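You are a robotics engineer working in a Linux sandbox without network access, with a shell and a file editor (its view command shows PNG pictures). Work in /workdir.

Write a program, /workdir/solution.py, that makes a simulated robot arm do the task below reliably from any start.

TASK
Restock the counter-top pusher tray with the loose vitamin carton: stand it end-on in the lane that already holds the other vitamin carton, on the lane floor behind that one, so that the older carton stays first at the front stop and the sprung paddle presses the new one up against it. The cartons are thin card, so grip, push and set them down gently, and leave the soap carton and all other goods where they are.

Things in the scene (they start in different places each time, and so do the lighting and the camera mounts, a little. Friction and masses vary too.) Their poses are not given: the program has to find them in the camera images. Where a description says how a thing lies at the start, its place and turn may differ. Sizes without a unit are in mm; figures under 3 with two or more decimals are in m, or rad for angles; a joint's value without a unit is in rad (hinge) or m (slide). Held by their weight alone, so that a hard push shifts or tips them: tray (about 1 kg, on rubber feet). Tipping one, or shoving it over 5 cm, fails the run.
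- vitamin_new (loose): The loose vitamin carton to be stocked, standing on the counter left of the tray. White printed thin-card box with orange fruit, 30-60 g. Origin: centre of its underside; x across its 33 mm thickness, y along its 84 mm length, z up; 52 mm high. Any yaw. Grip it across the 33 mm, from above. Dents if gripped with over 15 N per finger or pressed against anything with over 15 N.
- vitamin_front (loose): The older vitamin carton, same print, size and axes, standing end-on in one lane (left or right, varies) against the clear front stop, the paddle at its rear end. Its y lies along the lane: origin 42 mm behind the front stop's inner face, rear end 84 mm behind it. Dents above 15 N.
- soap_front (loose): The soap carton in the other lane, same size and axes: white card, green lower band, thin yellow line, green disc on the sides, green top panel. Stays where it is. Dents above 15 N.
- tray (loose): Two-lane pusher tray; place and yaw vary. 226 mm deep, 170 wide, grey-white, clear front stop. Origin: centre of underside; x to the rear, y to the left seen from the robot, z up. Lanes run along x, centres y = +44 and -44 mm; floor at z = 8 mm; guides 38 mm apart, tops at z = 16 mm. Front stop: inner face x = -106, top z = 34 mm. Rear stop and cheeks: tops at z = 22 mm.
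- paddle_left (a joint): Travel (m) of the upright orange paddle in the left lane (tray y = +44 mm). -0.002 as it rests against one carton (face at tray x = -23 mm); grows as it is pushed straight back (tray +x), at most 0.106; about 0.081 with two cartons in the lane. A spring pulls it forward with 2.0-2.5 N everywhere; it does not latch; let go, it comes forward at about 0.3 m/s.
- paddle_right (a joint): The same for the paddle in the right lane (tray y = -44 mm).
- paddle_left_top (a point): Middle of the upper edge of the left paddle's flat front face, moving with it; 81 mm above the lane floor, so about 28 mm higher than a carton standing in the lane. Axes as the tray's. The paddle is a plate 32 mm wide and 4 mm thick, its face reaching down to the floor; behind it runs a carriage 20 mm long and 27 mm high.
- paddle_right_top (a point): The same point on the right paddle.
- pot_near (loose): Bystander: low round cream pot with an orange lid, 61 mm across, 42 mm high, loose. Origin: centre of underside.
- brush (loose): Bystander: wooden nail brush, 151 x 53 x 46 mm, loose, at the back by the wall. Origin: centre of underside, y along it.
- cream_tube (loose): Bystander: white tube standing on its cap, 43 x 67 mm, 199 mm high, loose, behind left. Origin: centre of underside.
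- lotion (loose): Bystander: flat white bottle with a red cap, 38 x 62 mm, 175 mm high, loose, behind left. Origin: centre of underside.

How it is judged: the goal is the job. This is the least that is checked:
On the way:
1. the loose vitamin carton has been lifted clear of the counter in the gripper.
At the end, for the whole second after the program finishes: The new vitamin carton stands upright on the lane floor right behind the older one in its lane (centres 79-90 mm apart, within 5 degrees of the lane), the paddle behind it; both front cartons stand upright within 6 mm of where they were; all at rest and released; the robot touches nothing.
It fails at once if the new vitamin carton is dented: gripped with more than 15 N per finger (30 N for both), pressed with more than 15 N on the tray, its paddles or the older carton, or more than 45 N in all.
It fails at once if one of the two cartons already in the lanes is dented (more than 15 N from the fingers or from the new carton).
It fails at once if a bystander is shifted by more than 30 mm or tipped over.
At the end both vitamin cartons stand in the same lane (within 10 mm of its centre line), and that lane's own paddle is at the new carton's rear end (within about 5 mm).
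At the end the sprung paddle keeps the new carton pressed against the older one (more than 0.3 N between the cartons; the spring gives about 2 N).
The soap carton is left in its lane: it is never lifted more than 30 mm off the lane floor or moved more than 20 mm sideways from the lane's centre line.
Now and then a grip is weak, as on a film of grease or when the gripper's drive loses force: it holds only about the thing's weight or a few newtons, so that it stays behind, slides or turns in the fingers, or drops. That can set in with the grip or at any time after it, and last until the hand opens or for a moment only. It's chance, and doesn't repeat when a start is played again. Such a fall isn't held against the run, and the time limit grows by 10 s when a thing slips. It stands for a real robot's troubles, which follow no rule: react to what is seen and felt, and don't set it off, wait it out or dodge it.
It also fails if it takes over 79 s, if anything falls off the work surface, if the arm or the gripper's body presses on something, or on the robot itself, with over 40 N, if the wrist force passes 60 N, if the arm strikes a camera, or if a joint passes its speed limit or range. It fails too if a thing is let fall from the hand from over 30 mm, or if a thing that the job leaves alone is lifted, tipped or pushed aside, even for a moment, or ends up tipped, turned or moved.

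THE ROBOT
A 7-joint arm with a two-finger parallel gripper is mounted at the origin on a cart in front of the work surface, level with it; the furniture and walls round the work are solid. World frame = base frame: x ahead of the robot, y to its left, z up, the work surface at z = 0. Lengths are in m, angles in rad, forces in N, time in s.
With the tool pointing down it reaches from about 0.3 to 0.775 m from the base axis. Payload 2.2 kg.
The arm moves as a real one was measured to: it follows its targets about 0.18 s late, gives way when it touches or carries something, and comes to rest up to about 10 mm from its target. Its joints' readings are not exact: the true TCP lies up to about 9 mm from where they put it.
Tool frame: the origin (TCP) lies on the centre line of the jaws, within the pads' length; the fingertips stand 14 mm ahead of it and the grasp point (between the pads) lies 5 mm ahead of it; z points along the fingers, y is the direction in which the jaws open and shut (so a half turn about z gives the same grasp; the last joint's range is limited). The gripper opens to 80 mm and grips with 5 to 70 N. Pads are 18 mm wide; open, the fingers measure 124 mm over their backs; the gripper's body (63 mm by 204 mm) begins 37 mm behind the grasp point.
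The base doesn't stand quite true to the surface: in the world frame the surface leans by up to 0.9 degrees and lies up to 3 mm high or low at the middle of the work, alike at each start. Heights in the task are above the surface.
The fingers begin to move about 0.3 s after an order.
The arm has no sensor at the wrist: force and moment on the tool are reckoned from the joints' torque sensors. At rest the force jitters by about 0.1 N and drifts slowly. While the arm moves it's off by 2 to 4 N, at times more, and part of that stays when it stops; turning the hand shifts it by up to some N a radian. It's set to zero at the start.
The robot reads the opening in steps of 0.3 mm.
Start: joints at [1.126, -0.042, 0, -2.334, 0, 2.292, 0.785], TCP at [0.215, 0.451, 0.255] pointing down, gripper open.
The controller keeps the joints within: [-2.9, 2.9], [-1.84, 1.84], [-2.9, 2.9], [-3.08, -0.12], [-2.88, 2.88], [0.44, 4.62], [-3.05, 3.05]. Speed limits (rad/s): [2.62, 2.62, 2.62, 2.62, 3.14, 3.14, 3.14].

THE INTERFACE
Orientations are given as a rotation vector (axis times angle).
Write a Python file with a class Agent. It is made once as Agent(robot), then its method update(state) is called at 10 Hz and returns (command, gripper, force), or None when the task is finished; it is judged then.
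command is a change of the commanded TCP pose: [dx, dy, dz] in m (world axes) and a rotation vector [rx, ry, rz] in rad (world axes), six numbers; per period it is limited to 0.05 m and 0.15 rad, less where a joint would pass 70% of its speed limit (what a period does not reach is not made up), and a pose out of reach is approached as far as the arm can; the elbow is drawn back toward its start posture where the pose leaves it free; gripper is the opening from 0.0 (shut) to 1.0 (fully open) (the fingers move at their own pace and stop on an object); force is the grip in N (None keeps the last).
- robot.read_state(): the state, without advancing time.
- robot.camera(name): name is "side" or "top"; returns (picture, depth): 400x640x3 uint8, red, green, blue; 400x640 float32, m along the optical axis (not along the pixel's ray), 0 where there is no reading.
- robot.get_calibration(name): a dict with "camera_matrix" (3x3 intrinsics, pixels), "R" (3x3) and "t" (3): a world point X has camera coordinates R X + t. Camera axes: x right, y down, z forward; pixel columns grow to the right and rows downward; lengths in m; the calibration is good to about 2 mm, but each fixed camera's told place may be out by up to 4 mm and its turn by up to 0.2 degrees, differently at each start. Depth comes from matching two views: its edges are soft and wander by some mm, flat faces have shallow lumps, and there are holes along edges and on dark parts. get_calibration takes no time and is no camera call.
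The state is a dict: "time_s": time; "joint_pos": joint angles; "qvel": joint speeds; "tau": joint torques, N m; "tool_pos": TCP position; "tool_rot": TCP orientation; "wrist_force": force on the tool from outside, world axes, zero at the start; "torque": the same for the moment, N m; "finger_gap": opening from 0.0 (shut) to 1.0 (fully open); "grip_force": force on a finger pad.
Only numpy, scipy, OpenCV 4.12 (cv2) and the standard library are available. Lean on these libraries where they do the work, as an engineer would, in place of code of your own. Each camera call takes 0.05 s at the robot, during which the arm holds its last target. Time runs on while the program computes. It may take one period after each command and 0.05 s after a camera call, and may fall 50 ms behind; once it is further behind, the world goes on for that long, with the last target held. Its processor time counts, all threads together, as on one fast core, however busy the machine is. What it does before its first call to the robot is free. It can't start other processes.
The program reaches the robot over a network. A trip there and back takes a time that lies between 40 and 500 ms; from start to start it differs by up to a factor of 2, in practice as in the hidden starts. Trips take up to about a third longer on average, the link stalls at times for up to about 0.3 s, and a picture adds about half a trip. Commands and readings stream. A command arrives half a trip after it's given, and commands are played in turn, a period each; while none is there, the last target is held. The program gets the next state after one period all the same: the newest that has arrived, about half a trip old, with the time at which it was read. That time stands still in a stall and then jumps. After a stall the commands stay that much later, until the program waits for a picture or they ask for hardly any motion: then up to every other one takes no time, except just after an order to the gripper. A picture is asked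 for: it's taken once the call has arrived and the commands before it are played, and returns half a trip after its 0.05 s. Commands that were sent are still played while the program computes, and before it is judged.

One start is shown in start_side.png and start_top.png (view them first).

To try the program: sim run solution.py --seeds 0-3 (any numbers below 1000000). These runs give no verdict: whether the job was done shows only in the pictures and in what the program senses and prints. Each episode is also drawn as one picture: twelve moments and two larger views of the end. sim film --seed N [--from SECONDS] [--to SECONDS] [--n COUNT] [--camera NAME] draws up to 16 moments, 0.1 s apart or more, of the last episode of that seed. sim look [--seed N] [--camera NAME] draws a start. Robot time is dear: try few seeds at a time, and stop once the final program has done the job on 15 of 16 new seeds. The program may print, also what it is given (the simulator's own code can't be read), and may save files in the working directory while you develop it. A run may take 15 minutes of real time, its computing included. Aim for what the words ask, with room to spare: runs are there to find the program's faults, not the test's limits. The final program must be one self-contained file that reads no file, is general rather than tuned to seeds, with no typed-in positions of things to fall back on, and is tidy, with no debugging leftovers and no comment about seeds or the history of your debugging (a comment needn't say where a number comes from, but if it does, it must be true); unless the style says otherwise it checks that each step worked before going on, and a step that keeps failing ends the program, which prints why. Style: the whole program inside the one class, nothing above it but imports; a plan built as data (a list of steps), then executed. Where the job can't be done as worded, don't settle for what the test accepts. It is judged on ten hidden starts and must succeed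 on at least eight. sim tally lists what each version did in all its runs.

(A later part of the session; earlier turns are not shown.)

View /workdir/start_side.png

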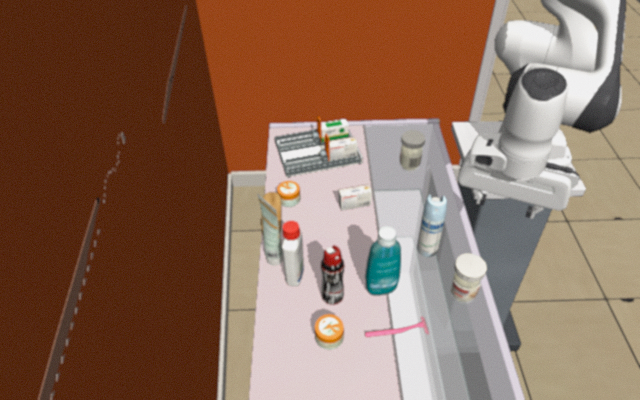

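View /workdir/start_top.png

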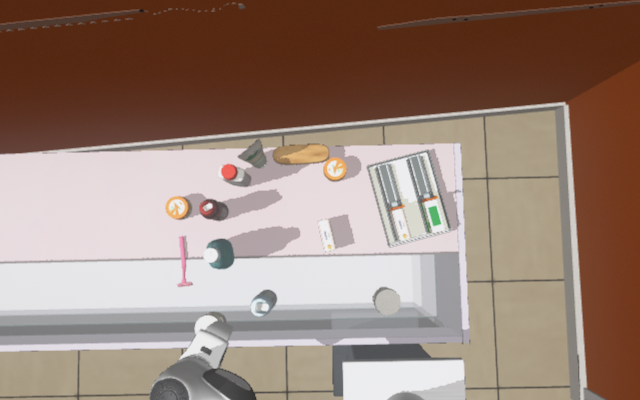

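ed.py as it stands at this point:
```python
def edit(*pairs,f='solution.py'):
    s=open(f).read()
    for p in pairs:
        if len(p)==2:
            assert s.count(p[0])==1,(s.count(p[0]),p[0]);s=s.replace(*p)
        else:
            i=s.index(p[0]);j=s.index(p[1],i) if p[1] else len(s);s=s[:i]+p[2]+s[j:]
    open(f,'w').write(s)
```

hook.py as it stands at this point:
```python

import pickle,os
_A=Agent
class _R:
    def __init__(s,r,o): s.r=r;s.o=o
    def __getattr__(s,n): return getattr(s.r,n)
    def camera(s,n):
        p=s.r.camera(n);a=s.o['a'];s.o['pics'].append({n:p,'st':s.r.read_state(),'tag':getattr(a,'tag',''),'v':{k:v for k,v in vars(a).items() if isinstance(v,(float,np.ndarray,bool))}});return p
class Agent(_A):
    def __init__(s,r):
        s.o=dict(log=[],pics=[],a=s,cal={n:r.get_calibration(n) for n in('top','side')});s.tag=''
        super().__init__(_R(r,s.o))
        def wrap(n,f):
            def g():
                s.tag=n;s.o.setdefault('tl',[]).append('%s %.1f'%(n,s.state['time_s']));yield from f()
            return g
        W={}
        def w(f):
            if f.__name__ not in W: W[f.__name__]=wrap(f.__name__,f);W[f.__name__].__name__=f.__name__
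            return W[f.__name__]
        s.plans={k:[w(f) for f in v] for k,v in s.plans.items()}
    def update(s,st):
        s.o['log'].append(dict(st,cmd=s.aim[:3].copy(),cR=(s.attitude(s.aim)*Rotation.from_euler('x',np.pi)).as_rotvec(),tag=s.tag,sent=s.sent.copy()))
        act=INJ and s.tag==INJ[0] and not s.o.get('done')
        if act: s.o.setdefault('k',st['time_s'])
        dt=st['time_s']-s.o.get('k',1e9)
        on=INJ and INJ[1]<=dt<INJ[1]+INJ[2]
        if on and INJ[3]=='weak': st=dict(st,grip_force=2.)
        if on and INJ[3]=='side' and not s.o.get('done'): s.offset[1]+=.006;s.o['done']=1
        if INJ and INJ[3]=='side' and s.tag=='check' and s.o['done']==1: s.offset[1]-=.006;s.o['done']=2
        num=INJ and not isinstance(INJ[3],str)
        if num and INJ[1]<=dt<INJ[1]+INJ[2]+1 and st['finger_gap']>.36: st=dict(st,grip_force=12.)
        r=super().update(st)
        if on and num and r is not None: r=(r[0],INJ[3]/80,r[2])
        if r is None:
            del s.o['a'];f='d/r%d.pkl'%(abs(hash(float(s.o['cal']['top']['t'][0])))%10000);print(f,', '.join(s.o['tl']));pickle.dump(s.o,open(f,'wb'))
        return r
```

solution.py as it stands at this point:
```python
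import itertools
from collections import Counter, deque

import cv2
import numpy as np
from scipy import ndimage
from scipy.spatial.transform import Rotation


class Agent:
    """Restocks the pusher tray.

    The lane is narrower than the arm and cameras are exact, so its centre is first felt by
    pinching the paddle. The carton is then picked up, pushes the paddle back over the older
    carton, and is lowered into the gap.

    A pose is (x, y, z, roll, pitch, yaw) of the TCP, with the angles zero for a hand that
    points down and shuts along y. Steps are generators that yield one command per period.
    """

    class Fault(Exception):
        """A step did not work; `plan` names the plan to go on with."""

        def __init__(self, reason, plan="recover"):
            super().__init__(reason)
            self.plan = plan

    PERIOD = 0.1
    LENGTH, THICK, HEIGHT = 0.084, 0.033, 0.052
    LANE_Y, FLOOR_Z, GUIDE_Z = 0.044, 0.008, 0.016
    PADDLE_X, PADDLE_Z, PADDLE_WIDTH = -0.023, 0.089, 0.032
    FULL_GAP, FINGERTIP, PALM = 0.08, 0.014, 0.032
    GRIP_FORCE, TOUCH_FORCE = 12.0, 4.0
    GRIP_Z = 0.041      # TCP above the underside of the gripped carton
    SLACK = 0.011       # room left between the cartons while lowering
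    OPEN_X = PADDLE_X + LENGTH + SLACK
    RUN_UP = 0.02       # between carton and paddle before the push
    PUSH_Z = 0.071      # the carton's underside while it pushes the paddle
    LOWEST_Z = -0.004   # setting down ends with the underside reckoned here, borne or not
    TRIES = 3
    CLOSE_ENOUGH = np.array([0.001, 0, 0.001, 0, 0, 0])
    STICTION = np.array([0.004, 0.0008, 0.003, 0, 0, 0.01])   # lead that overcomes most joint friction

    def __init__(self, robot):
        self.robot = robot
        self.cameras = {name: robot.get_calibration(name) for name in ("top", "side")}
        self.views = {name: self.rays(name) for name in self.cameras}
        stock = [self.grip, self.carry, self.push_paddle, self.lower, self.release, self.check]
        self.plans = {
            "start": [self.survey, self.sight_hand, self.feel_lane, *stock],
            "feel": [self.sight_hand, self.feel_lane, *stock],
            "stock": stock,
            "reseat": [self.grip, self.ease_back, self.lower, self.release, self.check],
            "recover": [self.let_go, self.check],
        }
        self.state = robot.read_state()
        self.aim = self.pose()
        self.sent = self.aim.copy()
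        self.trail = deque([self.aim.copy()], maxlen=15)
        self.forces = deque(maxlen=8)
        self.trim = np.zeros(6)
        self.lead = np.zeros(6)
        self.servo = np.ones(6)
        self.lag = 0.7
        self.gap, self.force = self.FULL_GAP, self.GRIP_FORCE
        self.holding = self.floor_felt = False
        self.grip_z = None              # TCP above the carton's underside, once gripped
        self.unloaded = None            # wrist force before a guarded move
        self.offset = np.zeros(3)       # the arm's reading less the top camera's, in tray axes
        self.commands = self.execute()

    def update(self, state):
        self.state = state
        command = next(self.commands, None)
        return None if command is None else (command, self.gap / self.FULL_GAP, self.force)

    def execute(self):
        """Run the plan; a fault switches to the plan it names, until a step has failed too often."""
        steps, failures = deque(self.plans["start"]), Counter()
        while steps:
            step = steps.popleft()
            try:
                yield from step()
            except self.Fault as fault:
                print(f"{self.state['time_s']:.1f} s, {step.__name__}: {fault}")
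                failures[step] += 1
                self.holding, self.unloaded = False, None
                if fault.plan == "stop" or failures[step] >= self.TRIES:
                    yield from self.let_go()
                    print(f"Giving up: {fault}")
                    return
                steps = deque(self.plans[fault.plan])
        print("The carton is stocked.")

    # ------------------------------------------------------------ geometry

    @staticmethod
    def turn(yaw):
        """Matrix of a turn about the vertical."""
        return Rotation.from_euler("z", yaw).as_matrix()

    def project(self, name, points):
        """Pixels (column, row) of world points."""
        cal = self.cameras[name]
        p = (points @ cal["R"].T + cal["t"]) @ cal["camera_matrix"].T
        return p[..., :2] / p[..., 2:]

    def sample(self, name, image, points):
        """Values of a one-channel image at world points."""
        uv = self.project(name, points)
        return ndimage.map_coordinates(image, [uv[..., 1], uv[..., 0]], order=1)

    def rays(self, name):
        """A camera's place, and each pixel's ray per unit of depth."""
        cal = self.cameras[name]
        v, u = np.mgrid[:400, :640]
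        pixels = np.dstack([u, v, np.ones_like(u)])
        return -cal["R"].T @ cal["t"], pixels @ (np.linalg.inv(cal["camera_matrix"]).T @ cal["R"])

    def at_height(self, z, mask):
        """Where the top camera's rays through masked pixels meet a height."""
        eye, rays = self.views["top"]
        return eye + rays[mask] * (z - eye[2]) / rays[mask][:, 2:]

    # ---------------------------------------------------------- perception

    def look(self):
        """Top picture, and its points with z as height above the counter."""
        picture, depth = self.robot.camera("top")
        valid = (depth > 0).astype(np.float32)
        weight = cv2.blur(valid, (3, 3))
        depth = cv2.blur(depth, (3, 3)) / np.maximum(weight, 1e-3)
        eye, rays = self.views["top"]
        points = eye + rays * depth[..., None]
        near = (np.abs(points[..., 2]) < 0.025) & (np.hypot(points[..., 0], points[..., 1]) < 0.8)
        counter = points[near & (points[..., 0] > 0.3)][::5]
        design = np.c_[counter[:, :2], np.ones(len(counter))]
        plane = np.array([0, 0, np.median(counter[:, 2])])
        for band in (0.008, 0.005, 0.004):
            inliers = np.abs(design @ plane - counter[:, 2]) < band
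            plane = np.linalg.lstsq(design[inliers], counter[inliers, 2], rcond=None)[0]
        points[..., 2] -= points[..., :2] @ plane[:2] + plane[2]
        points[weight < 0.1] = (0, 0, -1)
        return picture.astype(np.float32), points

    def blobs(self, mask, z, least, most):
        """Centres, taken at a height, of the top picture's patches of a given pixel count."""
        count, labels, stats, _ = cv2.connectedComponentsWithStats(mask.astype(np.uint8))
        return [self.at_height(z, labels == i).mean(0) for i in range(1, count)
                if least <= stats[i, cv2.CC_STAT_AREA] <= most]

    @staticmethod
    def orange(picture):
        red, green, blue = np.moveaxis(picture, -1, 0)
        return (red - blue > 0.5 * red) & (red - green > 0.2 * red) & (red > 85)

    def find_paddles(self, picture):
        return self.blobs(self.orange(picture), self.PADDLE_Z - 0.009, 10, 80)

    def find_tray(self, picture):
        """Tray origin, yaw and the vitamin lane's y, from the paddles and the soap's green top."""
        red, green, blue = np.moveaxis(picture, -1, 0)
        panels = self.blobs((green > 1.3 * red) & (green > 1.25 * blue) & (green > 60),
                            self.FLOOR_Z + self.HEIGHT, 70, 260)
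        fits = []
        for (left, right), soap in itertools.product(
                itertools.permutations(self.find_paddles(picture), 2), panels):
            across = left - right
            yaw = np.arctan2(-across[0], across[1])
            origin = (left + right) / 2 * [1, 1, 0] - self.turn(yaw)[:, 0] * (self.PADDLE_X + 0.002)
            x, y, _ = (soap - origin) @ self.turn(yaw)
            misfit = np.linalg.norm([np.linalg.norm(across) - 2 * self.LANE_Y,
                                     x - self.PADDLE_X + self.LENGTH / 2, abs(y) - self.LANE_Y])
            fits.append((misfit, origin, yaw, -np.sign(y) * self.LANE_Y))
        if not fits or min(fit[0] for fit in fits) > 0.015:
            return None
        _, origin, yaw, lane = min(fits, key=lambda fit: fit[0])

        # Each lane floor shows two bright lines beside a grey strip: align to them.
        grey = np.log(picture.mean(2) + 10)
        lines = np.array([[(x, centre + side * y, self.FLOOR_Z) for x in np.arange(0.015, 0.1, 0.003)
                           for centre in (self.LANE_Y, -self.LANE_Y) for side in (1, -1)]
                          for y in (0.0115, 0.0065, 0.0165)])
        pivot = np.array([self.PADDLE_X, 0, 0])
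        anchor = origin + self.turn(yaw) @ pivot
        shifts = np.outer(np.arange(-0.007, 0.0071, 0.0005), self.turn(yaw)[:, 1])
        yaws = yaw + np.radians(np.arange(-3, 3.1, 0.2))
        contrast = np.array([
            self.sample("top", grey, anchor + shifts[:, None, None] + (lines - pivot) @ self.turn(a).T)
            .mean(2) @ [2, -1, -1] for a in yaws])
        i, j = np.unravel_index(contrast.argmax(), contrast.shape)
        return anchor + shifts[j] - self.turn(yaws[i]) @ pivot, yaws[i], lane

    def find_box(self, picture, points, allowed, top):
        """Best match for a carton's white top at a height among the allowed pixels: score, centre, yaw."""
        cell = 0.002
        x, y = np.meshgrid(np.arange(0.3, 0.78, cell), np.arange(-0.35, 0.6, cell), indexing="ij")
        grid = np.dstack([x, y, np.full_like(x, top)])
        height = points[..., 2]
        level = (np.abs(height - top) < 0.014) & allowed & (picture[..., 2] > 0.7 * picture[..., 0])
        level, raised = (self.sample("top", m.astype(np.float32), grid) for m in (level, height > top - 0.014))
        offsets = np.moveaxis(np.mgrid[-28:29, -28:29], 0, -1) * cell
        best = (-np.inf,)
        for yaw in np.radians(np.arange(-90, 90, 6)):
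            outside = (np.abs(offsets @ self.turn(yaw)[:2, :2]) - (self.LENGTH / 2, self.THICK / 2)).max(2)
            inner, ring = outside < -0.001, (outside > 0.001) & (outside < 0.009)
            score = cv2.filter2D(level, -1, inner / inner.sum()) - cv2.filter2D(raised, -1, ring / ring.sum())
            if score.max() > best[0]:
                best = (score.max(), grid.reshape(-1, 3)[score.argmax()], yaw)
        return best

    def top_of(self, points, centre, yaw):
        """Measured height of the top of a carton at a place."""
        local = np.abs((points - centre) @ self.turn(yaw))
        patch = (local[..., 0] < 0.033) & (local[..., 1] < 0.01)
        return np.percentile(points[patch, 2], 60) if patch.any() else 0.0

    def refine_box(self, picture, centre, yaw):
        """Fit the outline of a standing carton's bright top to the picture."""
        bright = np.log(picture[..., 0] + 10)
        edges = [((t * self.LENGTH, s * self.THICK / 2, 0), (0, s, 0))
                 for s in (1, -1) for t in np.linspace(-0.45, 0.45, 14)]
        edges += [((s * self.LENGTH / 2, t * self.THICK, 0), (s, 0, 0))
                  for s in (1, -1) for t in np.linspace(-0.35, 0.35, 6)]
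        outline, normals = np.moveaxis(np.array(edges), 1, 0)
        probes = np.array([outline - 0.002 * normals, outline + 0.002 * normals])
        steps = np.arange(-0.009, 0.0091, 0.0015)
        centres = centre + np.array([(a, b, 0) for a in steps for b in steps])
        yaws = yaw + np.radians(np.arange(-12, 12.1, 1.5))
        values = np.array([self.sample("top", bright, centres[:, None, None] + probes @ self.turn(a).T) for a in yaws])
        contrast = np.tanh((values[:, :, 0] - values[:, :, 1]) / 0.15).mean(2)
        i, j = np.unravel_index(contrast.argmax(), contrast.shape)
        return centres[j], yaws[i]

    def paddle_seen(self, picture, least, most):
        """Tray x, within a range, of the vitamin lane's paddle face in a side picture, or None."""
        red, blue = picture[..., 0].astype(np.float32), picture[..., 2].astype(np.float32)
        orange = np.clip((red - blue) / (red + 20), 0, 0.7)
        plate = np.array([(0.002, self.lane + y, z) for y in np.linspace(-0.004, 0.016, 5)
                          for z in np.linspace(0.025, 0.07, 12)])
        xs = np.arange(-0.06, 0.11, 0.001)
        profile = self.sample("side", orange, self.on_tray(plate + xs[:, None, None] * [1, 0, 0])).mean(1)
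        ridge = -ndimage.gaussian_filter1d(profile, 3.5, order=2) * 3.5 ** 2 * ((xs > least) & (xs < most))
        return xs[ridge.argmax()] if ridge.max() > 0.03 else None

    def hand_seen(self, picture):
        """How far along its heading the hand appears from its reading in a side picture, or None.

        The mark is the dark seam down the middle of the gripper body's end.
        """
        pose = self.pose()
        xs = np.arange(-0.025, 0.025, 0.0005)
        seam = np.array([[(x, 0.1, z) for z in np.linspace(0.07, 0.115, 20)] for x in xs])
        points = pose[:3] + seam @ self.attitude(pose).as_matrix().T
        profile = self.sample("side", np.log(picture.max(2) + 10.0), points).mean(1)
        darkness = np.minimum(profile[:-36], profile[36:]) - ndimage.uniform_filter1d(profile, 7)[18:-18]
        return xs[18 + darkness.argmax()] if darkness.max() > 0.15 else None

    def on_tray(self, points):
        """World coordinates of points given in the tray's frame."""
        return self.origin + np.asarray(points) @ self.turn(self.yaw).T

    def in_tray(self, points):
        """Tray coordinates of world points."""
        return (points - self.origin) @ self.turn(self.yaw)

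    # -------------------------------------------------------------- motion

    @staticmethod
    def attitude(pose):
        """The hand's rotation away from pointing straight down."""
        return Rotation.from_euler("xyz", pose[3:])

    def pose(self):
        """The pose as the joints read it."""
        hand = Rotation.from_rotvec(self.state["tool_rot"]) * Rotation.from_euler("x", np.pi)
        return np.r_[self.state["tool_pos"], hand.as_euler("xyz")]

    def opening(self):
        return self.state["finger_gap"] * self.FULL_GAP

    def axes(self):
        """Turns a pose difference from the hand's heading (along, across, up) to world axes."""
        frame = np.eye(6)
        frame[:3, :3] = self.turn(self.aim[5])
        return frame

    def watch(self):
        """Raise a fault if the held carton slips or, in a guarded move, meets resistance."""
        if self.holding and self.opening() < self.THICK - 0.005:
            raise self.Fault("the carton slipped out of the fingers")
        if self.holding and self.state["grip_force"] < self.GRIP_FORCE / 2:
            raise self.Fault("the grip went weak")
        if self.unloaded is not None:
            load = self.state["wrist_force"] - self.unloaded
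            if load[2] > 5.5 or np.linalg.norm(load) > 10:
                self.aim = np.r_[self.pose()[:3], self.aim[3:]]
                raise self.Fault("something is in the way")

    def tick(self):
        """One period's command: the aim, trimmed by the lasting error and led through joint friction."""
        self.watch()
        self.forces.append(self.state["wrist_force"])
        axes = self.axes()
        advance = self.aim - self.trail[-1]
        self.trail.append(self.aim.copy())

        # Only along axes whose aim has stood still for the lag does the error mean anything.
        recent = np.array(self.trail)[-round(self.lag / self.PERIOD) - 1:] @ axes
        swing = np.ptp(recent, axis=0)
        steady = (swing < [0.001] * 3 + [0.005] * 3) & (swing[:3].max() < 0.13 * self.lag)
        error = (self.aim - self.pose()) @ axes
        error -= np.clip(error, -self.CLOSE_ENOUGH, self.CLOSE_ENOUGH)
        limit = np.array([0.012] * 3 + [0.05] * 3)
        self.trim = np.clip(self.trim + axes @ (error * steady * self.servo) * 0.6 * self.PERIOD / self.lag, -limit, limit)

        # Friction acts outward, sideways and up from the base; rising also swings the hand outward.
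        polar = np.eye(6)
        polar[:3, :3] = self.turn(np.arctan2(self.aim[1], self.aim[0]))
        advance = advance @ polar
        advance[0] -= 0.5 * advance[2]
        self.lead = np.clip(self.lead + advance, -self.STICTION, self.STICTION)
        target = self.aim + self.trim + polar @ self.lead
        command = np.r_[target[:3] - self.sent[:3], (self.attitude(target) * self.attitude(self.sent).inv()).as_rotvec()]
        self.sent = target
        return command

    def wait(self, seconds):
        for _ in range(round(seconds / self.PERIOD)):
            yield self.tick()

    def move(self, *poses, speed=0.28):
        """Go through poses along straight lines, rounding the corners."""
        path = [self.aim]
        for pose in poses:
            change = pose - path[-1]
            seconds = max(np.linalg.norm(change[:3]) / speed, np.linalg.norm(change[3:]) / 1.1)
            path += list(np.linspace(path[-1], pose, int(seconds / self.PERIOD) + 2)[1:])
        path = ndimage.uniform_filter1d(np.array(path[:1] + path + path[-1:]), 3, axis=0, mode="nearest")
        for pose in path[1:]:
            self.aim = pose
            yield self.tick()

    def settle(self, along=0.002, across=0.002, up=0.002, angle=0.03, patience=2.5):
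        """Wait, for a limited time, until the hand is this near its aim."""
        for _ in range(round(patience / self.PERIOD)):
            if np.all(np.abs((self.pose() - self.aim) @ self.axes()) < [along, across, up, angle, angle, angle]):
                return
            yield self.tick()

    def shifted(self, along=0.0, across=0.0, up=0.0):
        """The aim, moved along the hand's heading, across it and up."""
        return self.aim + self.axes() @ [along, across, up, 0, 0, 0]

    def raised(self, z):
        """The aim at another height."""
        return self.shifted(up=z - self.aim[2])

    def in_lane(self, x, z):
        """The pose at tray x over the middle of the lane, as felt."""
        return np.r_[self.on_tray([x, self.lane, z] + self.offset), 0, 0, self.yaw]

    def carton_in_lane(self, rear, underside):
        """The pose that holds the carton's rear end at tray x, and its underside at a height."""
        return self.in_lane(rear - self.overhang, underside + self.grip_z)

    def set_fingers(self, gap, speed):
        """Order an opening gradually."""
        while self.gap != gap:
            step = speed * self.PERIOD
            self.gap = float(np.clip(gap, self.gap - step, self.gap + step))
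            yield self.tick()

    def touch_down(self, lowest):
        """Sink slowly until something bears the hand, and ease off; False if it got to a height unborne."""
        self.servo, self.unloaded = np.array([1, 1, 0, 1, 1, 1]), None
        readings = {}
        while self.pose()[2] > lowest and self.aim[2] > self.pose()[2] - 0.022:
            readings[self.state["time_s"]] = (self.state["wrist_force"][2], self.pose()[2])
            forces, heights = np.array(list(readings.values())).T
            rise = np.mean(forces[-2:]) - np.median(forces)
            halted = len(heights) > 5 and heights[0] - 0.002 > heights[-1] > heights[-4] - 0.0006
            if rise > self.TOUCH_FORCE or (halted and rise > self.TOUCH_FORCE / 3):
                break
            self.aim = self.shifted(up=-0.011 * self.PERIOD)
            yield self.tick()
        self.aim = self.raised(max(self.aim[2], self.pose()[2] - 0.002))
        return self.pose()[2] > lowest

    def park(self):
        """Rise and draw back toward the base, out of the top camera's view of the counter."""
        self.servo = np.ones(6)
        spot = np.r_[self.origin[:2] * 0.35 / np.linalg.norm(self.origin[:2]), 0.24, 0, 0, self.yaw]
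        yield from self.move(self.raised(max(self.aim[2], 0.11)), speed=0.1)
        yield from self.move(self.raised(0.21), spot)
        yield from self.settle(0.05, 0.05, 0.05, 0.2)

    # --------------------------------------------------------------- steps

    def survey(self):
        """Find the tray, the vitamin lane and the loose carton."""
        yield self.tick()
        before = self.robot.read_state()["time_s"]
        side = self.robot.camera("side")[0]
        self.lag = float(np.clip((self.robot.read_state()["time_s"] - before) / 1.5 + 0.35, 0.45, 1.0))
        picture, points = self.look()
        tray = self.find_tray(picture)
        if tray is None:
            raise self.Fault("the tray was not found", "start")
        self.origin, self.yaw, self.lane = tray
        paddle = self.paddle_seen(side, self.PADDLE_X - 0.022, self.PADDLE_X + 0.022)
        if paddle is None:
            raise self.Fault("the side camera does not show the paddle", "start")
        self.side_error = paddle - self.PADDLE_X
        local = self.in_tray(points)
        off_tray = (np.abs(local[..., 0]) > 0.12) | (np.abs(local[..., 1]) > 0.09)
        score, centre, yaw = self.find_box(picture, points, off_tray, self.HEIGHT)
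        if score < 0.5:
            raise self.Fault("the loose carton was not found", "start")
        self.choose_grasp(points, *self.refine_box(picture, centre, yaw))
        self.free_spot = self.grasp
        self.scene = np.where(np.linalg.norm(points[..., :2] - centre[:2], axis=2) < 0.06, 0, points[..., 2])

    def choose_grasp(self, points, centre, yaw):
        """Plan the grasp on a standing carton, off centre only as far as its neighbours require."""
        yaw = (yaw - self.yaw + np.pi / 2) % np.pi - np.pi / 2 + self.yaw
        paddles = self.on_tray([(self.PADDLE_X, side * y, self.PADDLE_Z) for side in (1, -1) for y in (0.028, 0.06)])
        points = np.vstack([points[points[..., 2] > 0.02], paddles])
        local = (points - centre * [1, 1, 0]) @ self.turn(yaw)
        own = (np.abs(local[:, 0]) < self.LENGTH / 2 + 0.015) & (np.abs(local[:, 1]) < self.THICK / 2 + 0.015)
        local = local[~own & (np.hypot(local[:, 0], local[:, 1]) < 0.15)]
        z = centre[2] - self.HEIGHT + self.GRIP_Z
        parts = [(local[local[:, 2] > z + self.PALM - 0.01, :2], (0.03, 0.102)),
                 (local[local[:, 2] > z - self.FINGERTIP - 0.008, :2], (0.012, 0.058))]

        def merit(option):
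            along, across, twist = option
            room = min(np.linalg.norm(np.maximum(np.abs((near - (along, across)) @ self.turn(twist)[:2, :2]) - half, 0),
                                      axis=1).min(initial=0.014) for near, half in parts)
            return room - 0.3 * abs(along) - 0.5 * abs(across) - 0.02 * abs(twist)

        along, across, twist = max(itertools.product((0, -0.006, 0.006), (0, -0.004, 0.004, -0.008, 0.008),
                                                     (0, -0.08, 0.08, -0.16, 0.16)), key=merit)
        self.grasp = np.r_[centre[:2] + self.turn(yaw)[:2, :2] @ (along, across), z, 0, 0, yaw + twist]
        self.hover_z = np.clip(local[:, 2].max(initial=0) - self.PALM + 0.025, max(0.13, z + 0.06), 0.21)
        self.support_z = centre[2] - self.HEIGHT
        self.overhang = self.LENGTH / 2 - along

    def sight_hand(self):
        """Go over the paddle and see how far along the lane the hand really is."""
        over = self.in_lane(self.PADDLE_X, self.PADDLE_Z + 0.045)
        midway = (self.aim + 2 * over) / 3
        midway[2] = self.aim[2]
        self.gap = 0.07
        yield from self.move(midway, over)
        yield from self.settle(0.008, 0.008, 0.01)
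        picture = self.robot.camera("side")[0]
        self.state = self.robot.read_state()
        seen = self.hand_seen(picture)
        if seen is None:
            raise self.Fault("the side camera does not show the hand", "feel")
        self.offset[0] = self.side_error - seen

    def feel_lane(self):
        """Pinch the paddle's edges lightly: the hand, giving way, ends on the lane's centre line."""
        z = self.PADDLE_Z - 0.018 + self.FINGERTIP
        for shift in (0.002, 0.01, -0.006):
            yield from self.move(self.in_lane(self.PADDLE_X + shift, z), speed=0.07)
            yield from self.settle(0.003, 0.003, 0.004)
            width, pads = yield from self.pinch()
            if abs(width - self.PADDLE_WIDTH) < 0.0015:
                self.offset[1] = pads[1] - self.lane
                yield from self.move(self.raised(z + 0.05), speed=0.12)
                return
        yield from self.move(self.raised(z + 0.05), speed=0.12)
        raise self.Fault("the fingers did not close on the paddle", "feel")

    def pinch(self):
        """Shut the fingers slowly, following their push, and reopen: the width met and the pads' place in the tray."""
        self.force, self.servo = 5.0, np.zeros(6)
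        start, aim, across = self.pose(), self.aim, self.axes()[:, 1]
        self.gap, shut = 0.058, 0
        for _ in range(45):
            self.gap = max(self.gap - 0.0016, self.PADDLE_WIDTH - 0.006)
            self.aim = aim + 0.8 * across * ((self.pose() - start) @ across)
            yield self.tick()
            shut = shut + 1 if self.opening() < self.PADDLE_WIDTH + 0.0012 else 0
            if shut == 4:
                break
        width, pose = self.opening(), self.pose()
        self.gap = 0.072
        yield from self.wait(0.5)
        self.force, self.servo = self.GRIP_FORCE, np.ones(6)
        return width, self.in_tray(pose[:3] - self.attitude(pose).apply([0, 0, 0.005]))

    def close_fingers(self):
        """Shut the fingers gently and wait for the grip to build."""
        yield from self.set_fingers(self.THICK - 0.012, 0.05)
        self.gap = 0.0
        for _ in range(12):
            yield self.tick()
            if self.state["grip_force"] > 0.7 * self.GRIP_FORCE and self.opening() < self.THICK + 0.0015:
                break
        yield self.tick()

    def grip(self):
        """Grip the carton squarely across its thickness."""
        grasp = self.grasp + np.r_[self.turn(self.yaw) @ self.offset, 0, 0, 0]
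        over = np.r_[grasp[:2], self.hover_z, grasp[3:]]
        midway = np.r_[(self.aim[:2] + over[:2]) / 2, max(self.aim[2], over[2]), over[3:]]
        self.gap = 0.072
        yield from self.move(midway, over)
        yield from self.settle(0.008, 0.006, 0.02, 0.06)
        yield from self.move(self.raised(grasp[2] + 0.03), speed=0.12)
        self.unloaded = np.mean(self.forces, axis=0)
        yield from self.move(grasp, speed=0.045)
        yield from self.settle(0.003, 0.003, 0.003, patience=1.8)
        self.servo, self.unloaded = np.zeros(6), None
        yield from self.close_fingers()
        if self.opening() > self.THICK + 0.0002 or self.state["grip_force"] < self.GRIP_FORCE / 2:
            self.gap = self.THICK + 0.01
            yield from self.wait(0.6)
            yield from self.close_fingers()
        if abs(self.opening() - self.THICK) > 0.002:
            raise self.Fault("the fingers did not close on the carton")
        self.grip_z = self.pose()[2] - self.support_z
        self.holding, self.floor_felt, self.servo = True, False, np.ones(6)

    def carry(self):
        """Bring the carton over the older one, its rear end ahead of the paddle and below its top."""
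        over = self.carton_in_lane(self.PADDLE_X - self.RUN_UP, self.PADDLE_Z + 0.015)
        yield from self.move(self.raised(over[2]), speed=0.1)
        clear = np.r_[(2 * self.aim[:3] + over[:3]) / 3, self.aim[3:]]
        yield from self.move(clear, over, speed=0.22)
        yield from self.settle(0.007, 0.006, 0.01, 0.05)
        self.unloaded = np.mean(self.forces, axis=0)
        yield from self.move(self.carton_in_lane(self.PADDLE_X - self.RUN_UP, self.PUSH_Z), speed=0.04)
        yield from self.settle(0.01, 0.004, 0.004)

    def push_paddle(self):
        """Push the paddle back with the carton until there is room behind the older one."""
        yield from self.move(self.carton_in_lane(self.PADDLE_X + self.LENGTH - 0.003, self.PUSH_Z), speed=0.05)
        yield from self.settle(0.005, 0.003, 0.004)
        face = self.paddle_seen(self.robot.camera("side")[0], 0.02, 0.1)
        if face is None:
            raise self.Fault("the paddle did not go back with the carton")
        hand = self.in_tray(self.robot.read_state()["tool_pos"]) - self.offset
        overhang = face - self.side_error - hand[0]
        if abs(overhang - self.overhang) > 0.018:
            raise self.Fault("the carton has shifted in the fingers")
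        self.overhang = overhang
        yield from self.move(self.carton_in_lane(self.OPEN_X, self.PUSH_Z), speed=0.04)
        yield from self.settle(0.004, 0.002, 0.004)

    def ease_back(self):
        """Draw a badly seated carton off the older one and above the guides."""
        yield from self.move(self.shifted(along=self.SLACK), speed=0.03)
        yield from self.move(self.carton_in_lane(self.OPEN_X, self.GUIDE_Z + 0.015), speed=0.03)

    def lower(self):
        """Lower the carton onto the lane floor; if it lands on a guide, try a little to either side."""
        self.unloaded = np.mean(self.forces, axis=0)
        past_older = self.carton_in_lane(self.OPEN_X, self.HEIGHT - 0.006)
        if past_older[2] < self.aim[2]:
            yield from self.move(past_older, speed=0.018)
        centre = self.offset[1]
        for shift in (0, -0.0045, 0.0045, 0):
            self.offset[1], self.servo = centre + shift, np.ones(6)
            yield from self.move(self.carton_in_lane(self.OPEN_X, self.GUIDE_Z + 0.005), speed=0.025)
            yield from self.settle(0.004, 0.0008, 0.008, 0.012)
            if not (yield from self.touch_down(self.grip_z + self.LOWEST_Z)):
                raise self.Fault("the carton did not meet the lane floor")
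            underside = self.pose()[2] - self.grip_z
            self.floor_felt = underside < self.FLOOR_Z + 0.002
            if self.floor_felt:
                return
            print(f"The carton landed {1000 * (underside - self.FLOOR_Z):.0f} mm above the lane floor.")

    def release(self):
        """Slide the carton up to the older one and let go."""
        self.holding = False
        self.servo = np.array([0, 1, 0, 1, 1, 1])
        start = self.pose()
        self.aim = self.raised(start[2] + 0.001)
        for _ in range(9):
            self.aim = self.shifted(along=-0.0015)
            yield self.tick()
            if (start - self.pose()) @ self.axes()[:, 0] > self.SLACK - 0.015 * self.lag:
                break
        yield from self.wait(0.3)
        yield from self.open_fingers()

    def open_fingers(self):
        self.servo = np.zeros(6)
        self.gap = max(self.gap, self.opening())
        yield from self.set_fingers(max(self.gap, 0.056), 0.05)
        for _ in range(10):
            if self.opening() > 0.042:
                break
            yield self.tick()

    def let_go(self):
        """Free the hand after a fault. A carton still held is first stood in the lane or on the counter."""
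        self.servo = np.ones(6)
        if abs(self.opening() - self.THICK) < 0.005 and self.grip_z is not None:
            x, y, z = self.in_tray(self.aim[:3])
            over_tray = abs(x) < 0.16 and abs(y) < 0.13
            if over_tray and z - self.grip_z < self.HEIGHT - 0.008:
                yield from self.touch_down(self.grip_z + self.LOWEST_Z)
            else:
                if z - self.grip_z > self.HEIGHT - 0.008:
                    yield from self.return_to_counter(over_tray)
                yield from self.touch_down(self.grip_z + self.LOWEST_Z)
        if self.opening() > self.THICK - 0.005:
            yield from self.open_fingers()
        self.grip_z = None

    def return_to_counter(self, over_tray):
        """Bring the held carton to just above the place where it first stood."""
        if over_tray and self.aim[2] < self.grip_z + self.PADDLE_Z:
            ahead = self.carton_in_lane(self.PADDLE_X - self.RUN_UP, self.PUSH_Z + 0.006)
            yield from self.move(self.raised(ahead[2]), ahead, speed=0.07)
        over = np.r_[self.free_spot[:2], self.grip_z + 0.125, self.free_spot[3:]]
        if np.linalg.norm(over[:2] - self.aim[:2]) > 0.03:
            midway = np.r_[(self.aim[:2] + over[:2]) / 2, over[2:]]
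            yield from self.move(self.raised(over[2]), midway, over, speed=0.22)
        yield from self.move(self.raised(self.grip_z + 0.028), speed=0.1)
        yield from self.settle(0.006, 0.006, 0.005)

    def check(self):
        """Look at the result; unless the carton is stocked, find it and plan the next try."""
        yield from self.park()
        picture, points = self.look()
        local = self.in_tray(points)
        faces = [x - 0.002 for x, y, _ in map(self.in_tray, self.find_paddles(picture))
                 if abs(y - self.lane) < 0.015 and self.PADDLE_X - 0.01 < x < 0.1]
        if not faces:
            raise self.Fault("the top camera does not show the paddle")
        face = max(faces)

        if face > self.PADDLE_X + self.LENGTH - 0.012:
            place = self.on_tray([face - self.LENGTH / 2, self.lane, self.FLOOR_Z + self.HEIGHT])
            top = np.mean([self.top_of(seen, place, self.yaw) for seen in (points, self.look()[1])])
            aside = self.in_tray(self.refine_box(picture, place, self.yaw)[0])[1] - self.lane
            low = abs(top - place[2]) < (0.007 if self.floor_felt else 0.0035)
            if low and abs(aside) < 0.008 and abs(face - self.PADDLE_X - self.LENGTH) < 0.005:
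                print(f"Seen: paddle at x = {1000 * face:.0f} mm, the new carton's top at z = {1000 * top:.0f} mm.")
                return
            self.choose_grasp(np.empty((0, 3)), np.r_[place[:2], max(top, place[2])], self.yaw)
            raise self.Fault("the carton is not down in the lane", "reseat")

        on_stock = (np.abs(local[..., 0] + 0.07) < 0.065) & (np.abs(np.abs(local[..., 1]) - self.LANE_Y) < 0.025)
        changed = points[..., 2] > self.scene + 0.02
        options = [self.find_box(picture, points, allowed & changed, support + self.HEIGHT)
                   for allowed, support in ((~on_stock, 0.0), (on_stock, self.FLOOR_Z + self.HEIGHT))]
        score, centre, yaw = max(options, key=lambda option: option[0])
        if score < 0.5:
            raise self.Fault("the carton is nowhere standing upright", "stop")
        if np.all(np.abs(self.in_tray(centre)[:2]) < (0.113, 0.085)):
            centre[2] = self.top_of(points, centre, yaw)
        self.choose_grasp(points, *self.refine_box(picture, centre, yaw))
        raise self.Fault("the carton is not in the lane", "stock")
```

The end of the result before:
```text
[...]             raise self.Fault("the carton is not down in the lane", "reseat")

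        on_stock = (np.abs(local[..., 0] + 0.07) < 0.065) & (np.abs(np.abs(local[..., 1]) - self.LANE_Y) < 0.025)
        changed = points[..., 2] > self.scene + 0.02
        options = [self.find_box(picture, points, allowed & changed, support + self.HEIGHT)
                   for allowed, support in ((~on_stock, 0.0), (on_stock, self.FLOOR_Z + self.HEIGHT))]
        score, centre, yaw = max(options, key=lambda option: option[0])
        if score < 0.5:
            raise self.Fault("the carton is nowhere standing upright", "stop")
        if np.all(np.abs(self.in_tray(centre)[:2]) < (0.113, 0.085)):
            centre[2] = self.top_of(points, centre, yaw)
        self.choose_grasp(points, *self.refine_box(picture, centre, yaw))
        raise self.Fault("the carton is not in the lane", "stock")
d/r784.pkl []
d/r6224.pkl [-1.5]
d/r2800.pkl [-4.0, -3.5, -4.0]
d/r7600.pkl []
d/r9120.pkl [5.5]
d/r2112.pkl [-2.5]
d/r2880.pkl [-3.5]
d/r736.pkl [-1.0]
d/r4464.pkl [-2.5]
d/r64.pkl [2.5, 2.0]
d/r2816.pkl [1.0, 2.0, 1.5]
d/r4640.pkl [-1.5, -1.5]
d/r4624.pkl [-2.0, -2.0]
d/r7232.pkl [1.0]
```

```bash
cd /workdir; python3 - <<'E'
from ed import edit
edit(
("        steps, failures = deque","    # ------------------------------------------------------------ geometry",'''        steps, failures, fatal = deque(self.plans["start"]), Counter(), None
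        while steps:
            step = steps.popleft()
            try:
                yield from step()
            except self.Fault as fault:
                print(f"{self.state['time_s']:.1f} s, {step.__name__}: {fault}")
                self.holding, self.unloaded = False, None
                failures[step] += 1
                if not fatal and (fault.plan == "stop" or failures[step] >= self.TRIES):
                    fatal = str(fault)
                steps = deque(self.plans["stop" if fatal else fault.plan])
        print(f"Gave up: {fatal}." if fatal else "The carton is stocked.")

'''),
('''            "recover": [self.let_go, self.check],
''','''            "recover": [self.let_go, self.check],
            "stop": [self.let_go],
'''),
('''        if self.holding and self.state["grip_force"] < self.GRIP_FORCE / 2:
            raise''','''        if self.holding and self.state["grip_force"] < self.least_force:
            raise'''),
("        self.holding, self.floor_felt, self.servo = True, False, np.ones(6)\n","        self.holding, self.least_force = True, self.WEAK_FORCE\n        self.floor_felt, self.servo = False, np.ones(6)\n"),
('self.state["grip_force"] < self.GRIP_FORCE / 2:','self.state["grip_force"] < self.WEAK_FORCE:'),
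("    GRIP_FORCE, TOUCH_FORCE = 12.0, 4.0","    GRIP_FORCE, WEAK_FORCE, TOUCH_FORCE = 12.0, 6.0, 4.0"),
("            x, y, z = self.in_tray(self.aim[:3])\n","        if self.opening() > self.THICK - 0.005:\n            yield from self.open",'''            self.holding, self.least_force = True, -np.inf
            x, y, z = self.in_tray(self.aim[:3])
            if z - self.grip_z > self.HEIGHT - 0.008:
                yield from self.return_to_counter(over_tray=abs(x) < 0.16 and abs(y) < 0.13)
            yield from self.touch_down(self.grip_z + self.LOWEST_Z)
            self.holding = False
'''),
("    The lane is narrower than the arm and cameras are exact, so its centre is first felt by\n    pinching the paddle. The carton is then picked up, pushes the paddle back over the older\n    carton, and is lowered into the gap.",
 "    The lane leaves less play than the arm and cameras err by, so its centre is first felt by\n    pinching the paddle. The carton is then picked up, carried over the older one to push the\n    paddle back, and lowered into the gap."),
("        self.trail = deque","        self.commands = self.execute()",'''        self.trail = deque([self.aim.copy()], maxlen=15)    # recent aims
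        self.forces = deque(maxlen=8)                       # recent wrist forces
        self.trim = np.zeros(6)         # integrated tracking error
        self.lead = np.zeros(6)         # lead in the direction of travel
        self.servo = np.ones(6)         # the axes (along, across, up, angles) that are trimmed
        self.lag = 0.7                  # from a command to its showing in the state
        self.gap, self.force = self.FULL_GAP, self.GRIP_FORCE
        self.holding = False
        self.least_force = self.WEAK_FORCE
        self.floor_felt = False         # the carton was last set down at the lane floor's height
        self.grip_z = None              # TCP above the carton's underside, once gripped
        self.unloaded = None            # wrist force before a guarded move
        self.offset = np.zeros(3)       # the arm's reading less the top camera's, in tray axes
'''),
("    CLOSE_ENOUGH = np.array([0.001, 0, 0.001, 0, 0, 0])\n","    CLOSE_ENOUGH = np.array([0.001, 0, 0.001, 0, 0, 0])       # error that is left untrimmed\n"),
("    @staticmethod\n    def orange","    def find_tray",'''    def find_paddles(self, picture):
        """Places of the paddle-sized orange patches in a top picture."""
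        red, green, blue = np.moveaxis(picture, -1, 0)
        return self.blobs((blue < 0.5 * red) & (green < 0.8 * red) & (red > 85), self.PADDLE_Z - 0.009, 10, 80)

'''),
("        self.views = {name: self.rays(name) for name in self.cameras}\n",'        self.eye, self.rays = self.camera_rays("top")\n'),
("    def rays(self","    def camera_rays(self"),
('''        eye, rays = self.views["top"]
        return eye + rays[mask] * (z - eye[2]) / rays[mask][:, 2:]''','''        rays = self.rays[mask]
        return self.eye + rays * (z - self.eye[2]) / rays[:, 2:]'''),
('''        eye, rays = self.views["top"]
        points = eye + rays * depth''','''        points = self.eye + self.rays * depth'''),
)
edit(("        if on and INJ[3]=='side'","        num=",'''        if on and INJ[3] in('side','far') and not s.o.get('done'): s.o['y']=s.offset[1];s.offset[1]+=.006 if INJ[3]=='side' else -.010;s.o['done']=1
        if INJ and INJ[3]=='far' and s.tag=='check' and s.o.get('done')==1: s.offset[1]=s.o['y'];s.o['done']=2
'''),f='hook.py')
E
sh g2 13 "('push_paddle',3.0,0.3,'side')"; sh g2 15 "('push_paddle',3.0,0.3,'far')"; sh g2 16 "('push_paddle',0.3,1.8,33.0)"
```

```text
seed 13: stopped at 79.00 s: out of time (79.0 s, 0.4 s of it while the program computed)
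  peaks (forces smoothed over 0.04 s; joint_speed as a share of its limit): {'wrist_N': 6.42, 'joint_speed': 0.37}
    The carton landed 6 mm above the lane floor.
    The carton landed 5 mm above the lane floor.
    The carton landed 6 mm above the lane floor.
    The carton landed 6 mm above the lane floor.
    46.1 s, check: the carton is not down in the lane
    The carton landed 6 mm above the lane floor.
    The carton landed 6 mm above the lane floor.
    The carton landed 6 mm above the lane floor.
    The carton landed 6 mm above the lane floor.
    75.1 s, check: the carton is not down in the lane
seed 13 drawn, picture: /workdir/pics/film_48_13.png
1 run
seed 15: ran (51.69 s, 0.28 s of it while the program computed)
  peaks (forces smoothed over 0.04 s; joint_speed as a share of its limit): {'wrist_N': 7.42, 'joint_speed': 0.44}
    The carton landed 4 mm above the lane floor.
    The carton landed 4 mm above the lane floor.
    Seen: paddle at x = 60 mm, the new carton's top at z = 61 mm.
    The carton is stocked.
    d/r5808.pkl survey 0.0, sight_hand 0.0, feel_lane 4.3, grip 9.5, carry 15.2, push_paddle 20.2, lower 27.1, release 44.4, check 46.6
seed 15 drawn, picture: /workdir/pics/film_49_15.png
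1 run
seed 16: ran (37.27 s, 0.47 s of it while the program computed)
  peaks (forces smoothed over 0.04 s; joint_speed as a share of its limit): {'wrist_N': 5.52, 'joint_speed': 0.32}
    Seen: paddle at x = 59 mm, the new carton's top at z = 57 mm.
    The carton is stocked.
    d/r8208.pkl survey 0.0, sight_hand 0.0, feel_lane 4.3, grip 9.5, carry 15.4, push_paddle 20.1, lower 25.5, release 30.3, check 32.3
seed 16 drawn, picture: /workdir/pics/film_50_16.png
1 run
```

```bash
cd /workdir; cat > probe.py <<'E'

_A=Agent
class Agent(_A):
    def release(s):
        y0=s.lane+s.offset[1];P=lambda:s.in_tray(s.pose()[:3]-s.attitude(s.pose()).apply([0,0,.035]))[1]-y0
        print('landed',s.pose()[2]-s.grip_z,'y',P(),'off',s.offset,'gap',s.opening())
        s.holding=False
        s.aim=s.raised(s.pose()[2]+.003);yield from s.wait(.8);s.servo=np.zeros(6)
        for d in(.007,-.014,.007):
            out=[]
            for k in range(int(abs(d)/.0005+.5)+6):
                if k<abs(d)/.0005-.1: s.aim=s.shifted(across=np.sign(d)*.0005)
                yield s.tick();out.append('%.1f/%.1f'%(P()*1e3,s.state['wrist_force']@s.turn(s.yaw)[:,1]))
            print(' '.join(out[::2]))
        yield from _A.release(s)
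E
cat solution.py probe.py > devp.py; sim run devp.py --seeds 13-15 | grep -v drawn
```

View /workdir/pics/film_48_13.png

```text
seed 13: ran (43.52 s, 0.33 s of it while the program computed)
  peaks (forces smoothed over 0.04 s; joint_speed as a share of its limit): {'wrist_N': 5.84, 'joint_speed': 0.37}
  printed:
    landed 0.006044653728809676 y 0.00010699960221940974 off [ 0.001      -0.00495693  0.        ] gap 0.032894409937888204
    0.1/1.1 0.1/0.9 0.1/0.6 0.2/0.3 0.9/0.5 1.2/-0.2 1.2/-0.6 1.3/-0.8 1.3/-1.2 1.3/-1.1
    1.3/-1.1 1.3/-1.3 1.3/-1.0 1.3/-0.5 1.2/0.0 1.2/0.5 1.1/0.7 1.0/1.3 0.4/2.1 -0.6/1.8 -1.6/2.0 -2.4/3.2 -2.5/3.2 -2.5/3.7 -2.6/4.4 -2.6/4.6 -2.6/4.7
    -2.6/4.8 -2.6/4.5 -2.5/3.7 -2.5/3.5 -2.4/3.2 -2.4/2.6 -2.4/2.5 -2.3/2.2 -2.2/1.7 -2.2/1.8
    Seen: paddle at x = 60 mm, the new carton's top at z = 58 mm.
    The carton is stocked.
seed 14: ran (44.82 s, 0.38 s of it while the program computed)
  peaks (forces smoothed over 0.04 s; joint_speed as a share of its limit): {'wrist_N': 5.58, 'joint_speed': 0.42}
  printed:
    landed 0.004858797935979403 y -7.37150536635478e-05 off [ 0.0055     -0.01047083  0.        ] gap 0.032894409937888204
    -0.1/1.2 -0.1/1.0 -0.0/0.4 0.1/0.4 0.8/0.7 1.8/0.7 1.9/0.5 2.0/-0.0 2.0/-0.0 2.0/-0.1
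    2.0/-0.2 2.0/-0.1 2.0/0.7 1.9/1.1 1.9/1.5 1.9/1.5 1.8/2.0 1.5/2.2 0.7/2.0 -0.0/1.2 -0.8/1.2 -1.6/1.5 -2.4/1.2 -2.7/1.2 -2.7/1.4 -2.7/1.6 -2.7/1.5
    -2.7/1.5 -2.7/1.7 -2.7/1.7 -2.7/1.6 -2.7/1.7 -2.7/1.2 -2.7/0.8 -2.6/0.4 -2.6/-0.1 -2.6/-0.0
    Seen: paddle at x = 59 mm, the new carton's top at z = 61 mm.
    The carton is stocked.
seed 15: ran (47.71 s, 0.23 s of it while the program computed)
  peaks (forces smoothed over 0.04 s; joint_speed as a share of its limit): {'wrist_N': 6.06, 'joint_speed': 0.44}
  printed:
    landed 0.004566651163886527 y -0.001072930151710269 off [ 0.004      -0.00700435  0.        ] gap 0.032894409937888204
    -1.0/0.2 -1.0/0.3 -0.9/-0.2 -0.3/-1.1 0.8/-1.8 1.4/-1.9 1.4/-2.4 1.5/-2.8 1.6/-3.6 1.6/-3.5
    1.6/-3.3 1.6/-3.4 1.6/-2.8 1.5/-2.3 1.5/-1.9 1.5/-1.6 1.5/-1.2 1.4/-1.0 1.3/-0.7 0.6/-0.4 -0.2/0.0 -1.0/0.0 -1.7/-0.8 -2.5/-1.5 -3.1/-1.5 -3.1/-1.2 -3.1/-1.1
    -3.1/-1.1 -3.1/-1.1 -3.1/-1.1 -3.1/-1.0 -3.2/-1.1 -3.1/-1.3 -3.1/-1.5 -3.1/-2.1 -3.0/-2.8 -3.0/-2.9
    Seen: paddle at x = 60 mm, the new carton's top at z = 62 mm.
    The carton is stocked.
3 run
```

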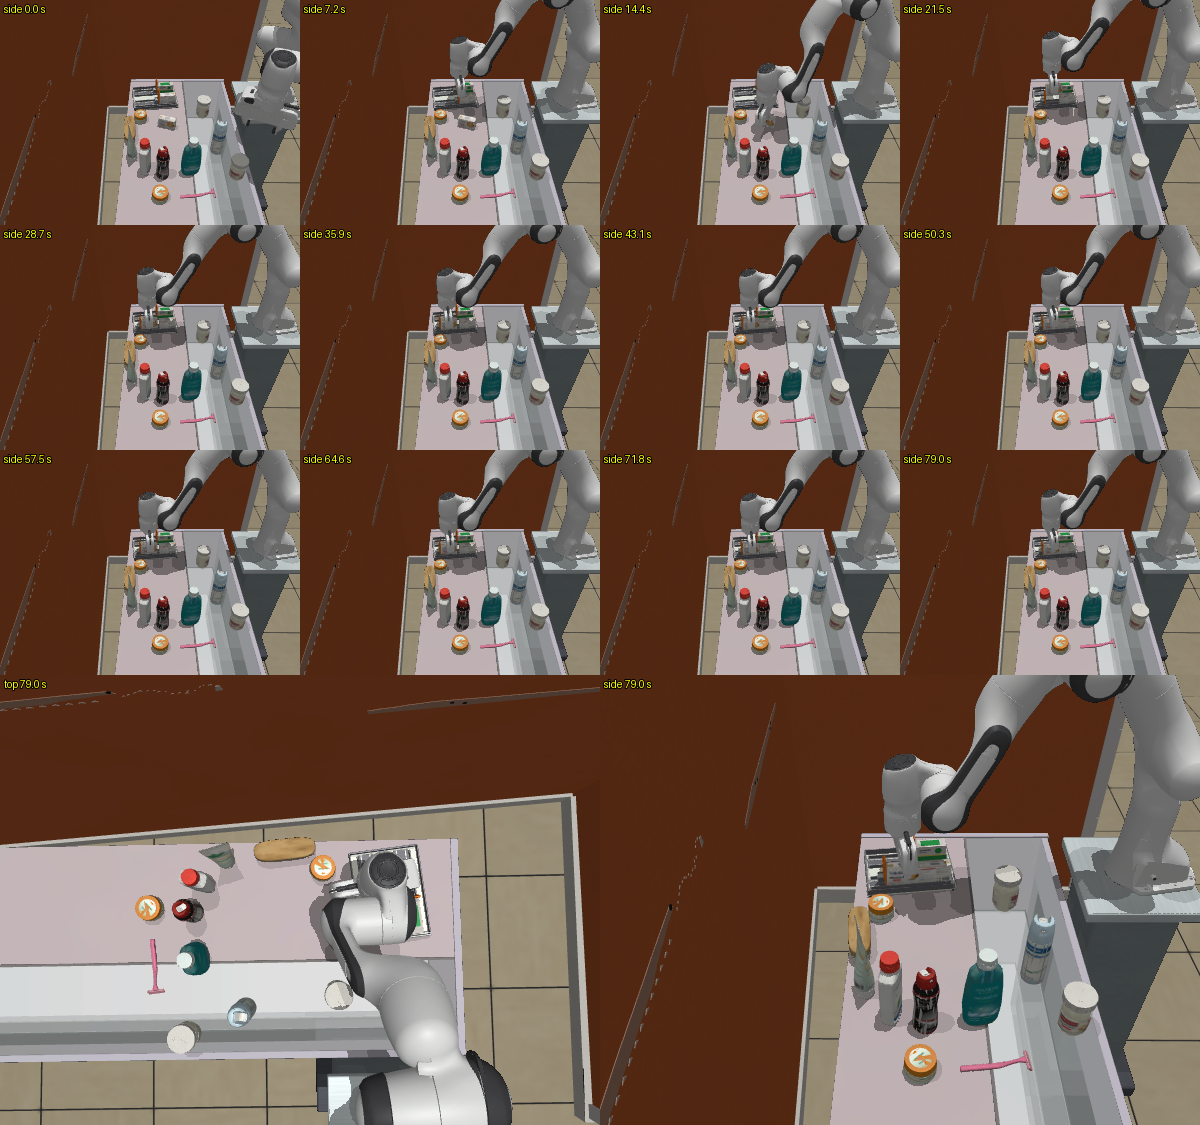

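```bash
cd /workdir; sed -i 's/(0, -0.0045, 0.0045, 0)/(0, -0.003, 0.003, 0)/' solution.py; sed -i "s/+=.006 if/+=.003 if/" hook.py; sh g2 13 "('push_paddle',3.0,0.3,'side')"; sh g2 16 "('push_paddle',0.0,2.0,36)"
```

```text
seed 13: ran (40.24 s, 0.57 s of it while the program computed)
  peaks (forces smoothed over 0.04 s; joint_speed as a share of its limit): {'wrist_N': 5.83, 'joint_speed': 0.37}
    The carton landed 5 mm above the lane floor.
    Seen: paddle at x = 60 mm, the new carton's top at z = 58 mm.
    The carton is stocked.
    d/r2800.pkl survey 0.0, sight_hand 0.0, feel_lane 4.1, grip 9.2, carry 13.9, push_paddle 18.0, lower 23.6, release 33.5, check 35.5
seed 13 drawn, picture: /workdir/pics/film_54_13.png
1 run
seed 16: stopped at 89.00 s: out of time (89.0 s, 0.85 s of it while the program computed)
  peaks (forces smoothed over 0.04 s; joint_speed as a share of its limit): {'wrist_N': 7.76, 'joint_speed': 0.35}
    22.8 s, push_paddle: the paddle did not go back with the carton
    23.2 s, let_go: the carton slipped out of the fingers
    25.2 s, check: the carton is not in the lane
    The carton landed 3 mm above the lane floor.
    The carton landed 11 mm above the lane floor.
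    The carton landed 11 mm above the lane floor.
    The carton landed 4 mm above the lane floor.
    61.8 s, check: the carton is not down in the lane
    The carton landed 8 mm above the lane floor.
    The carton landed 8 mm above the lane floor.
    The carton landed 8 mm above the lane floor.
    The carton landed 8 mm above the lane floor.
seed 16 drawn, picture: /workdir/pics/film_55_16.png
1 run
```

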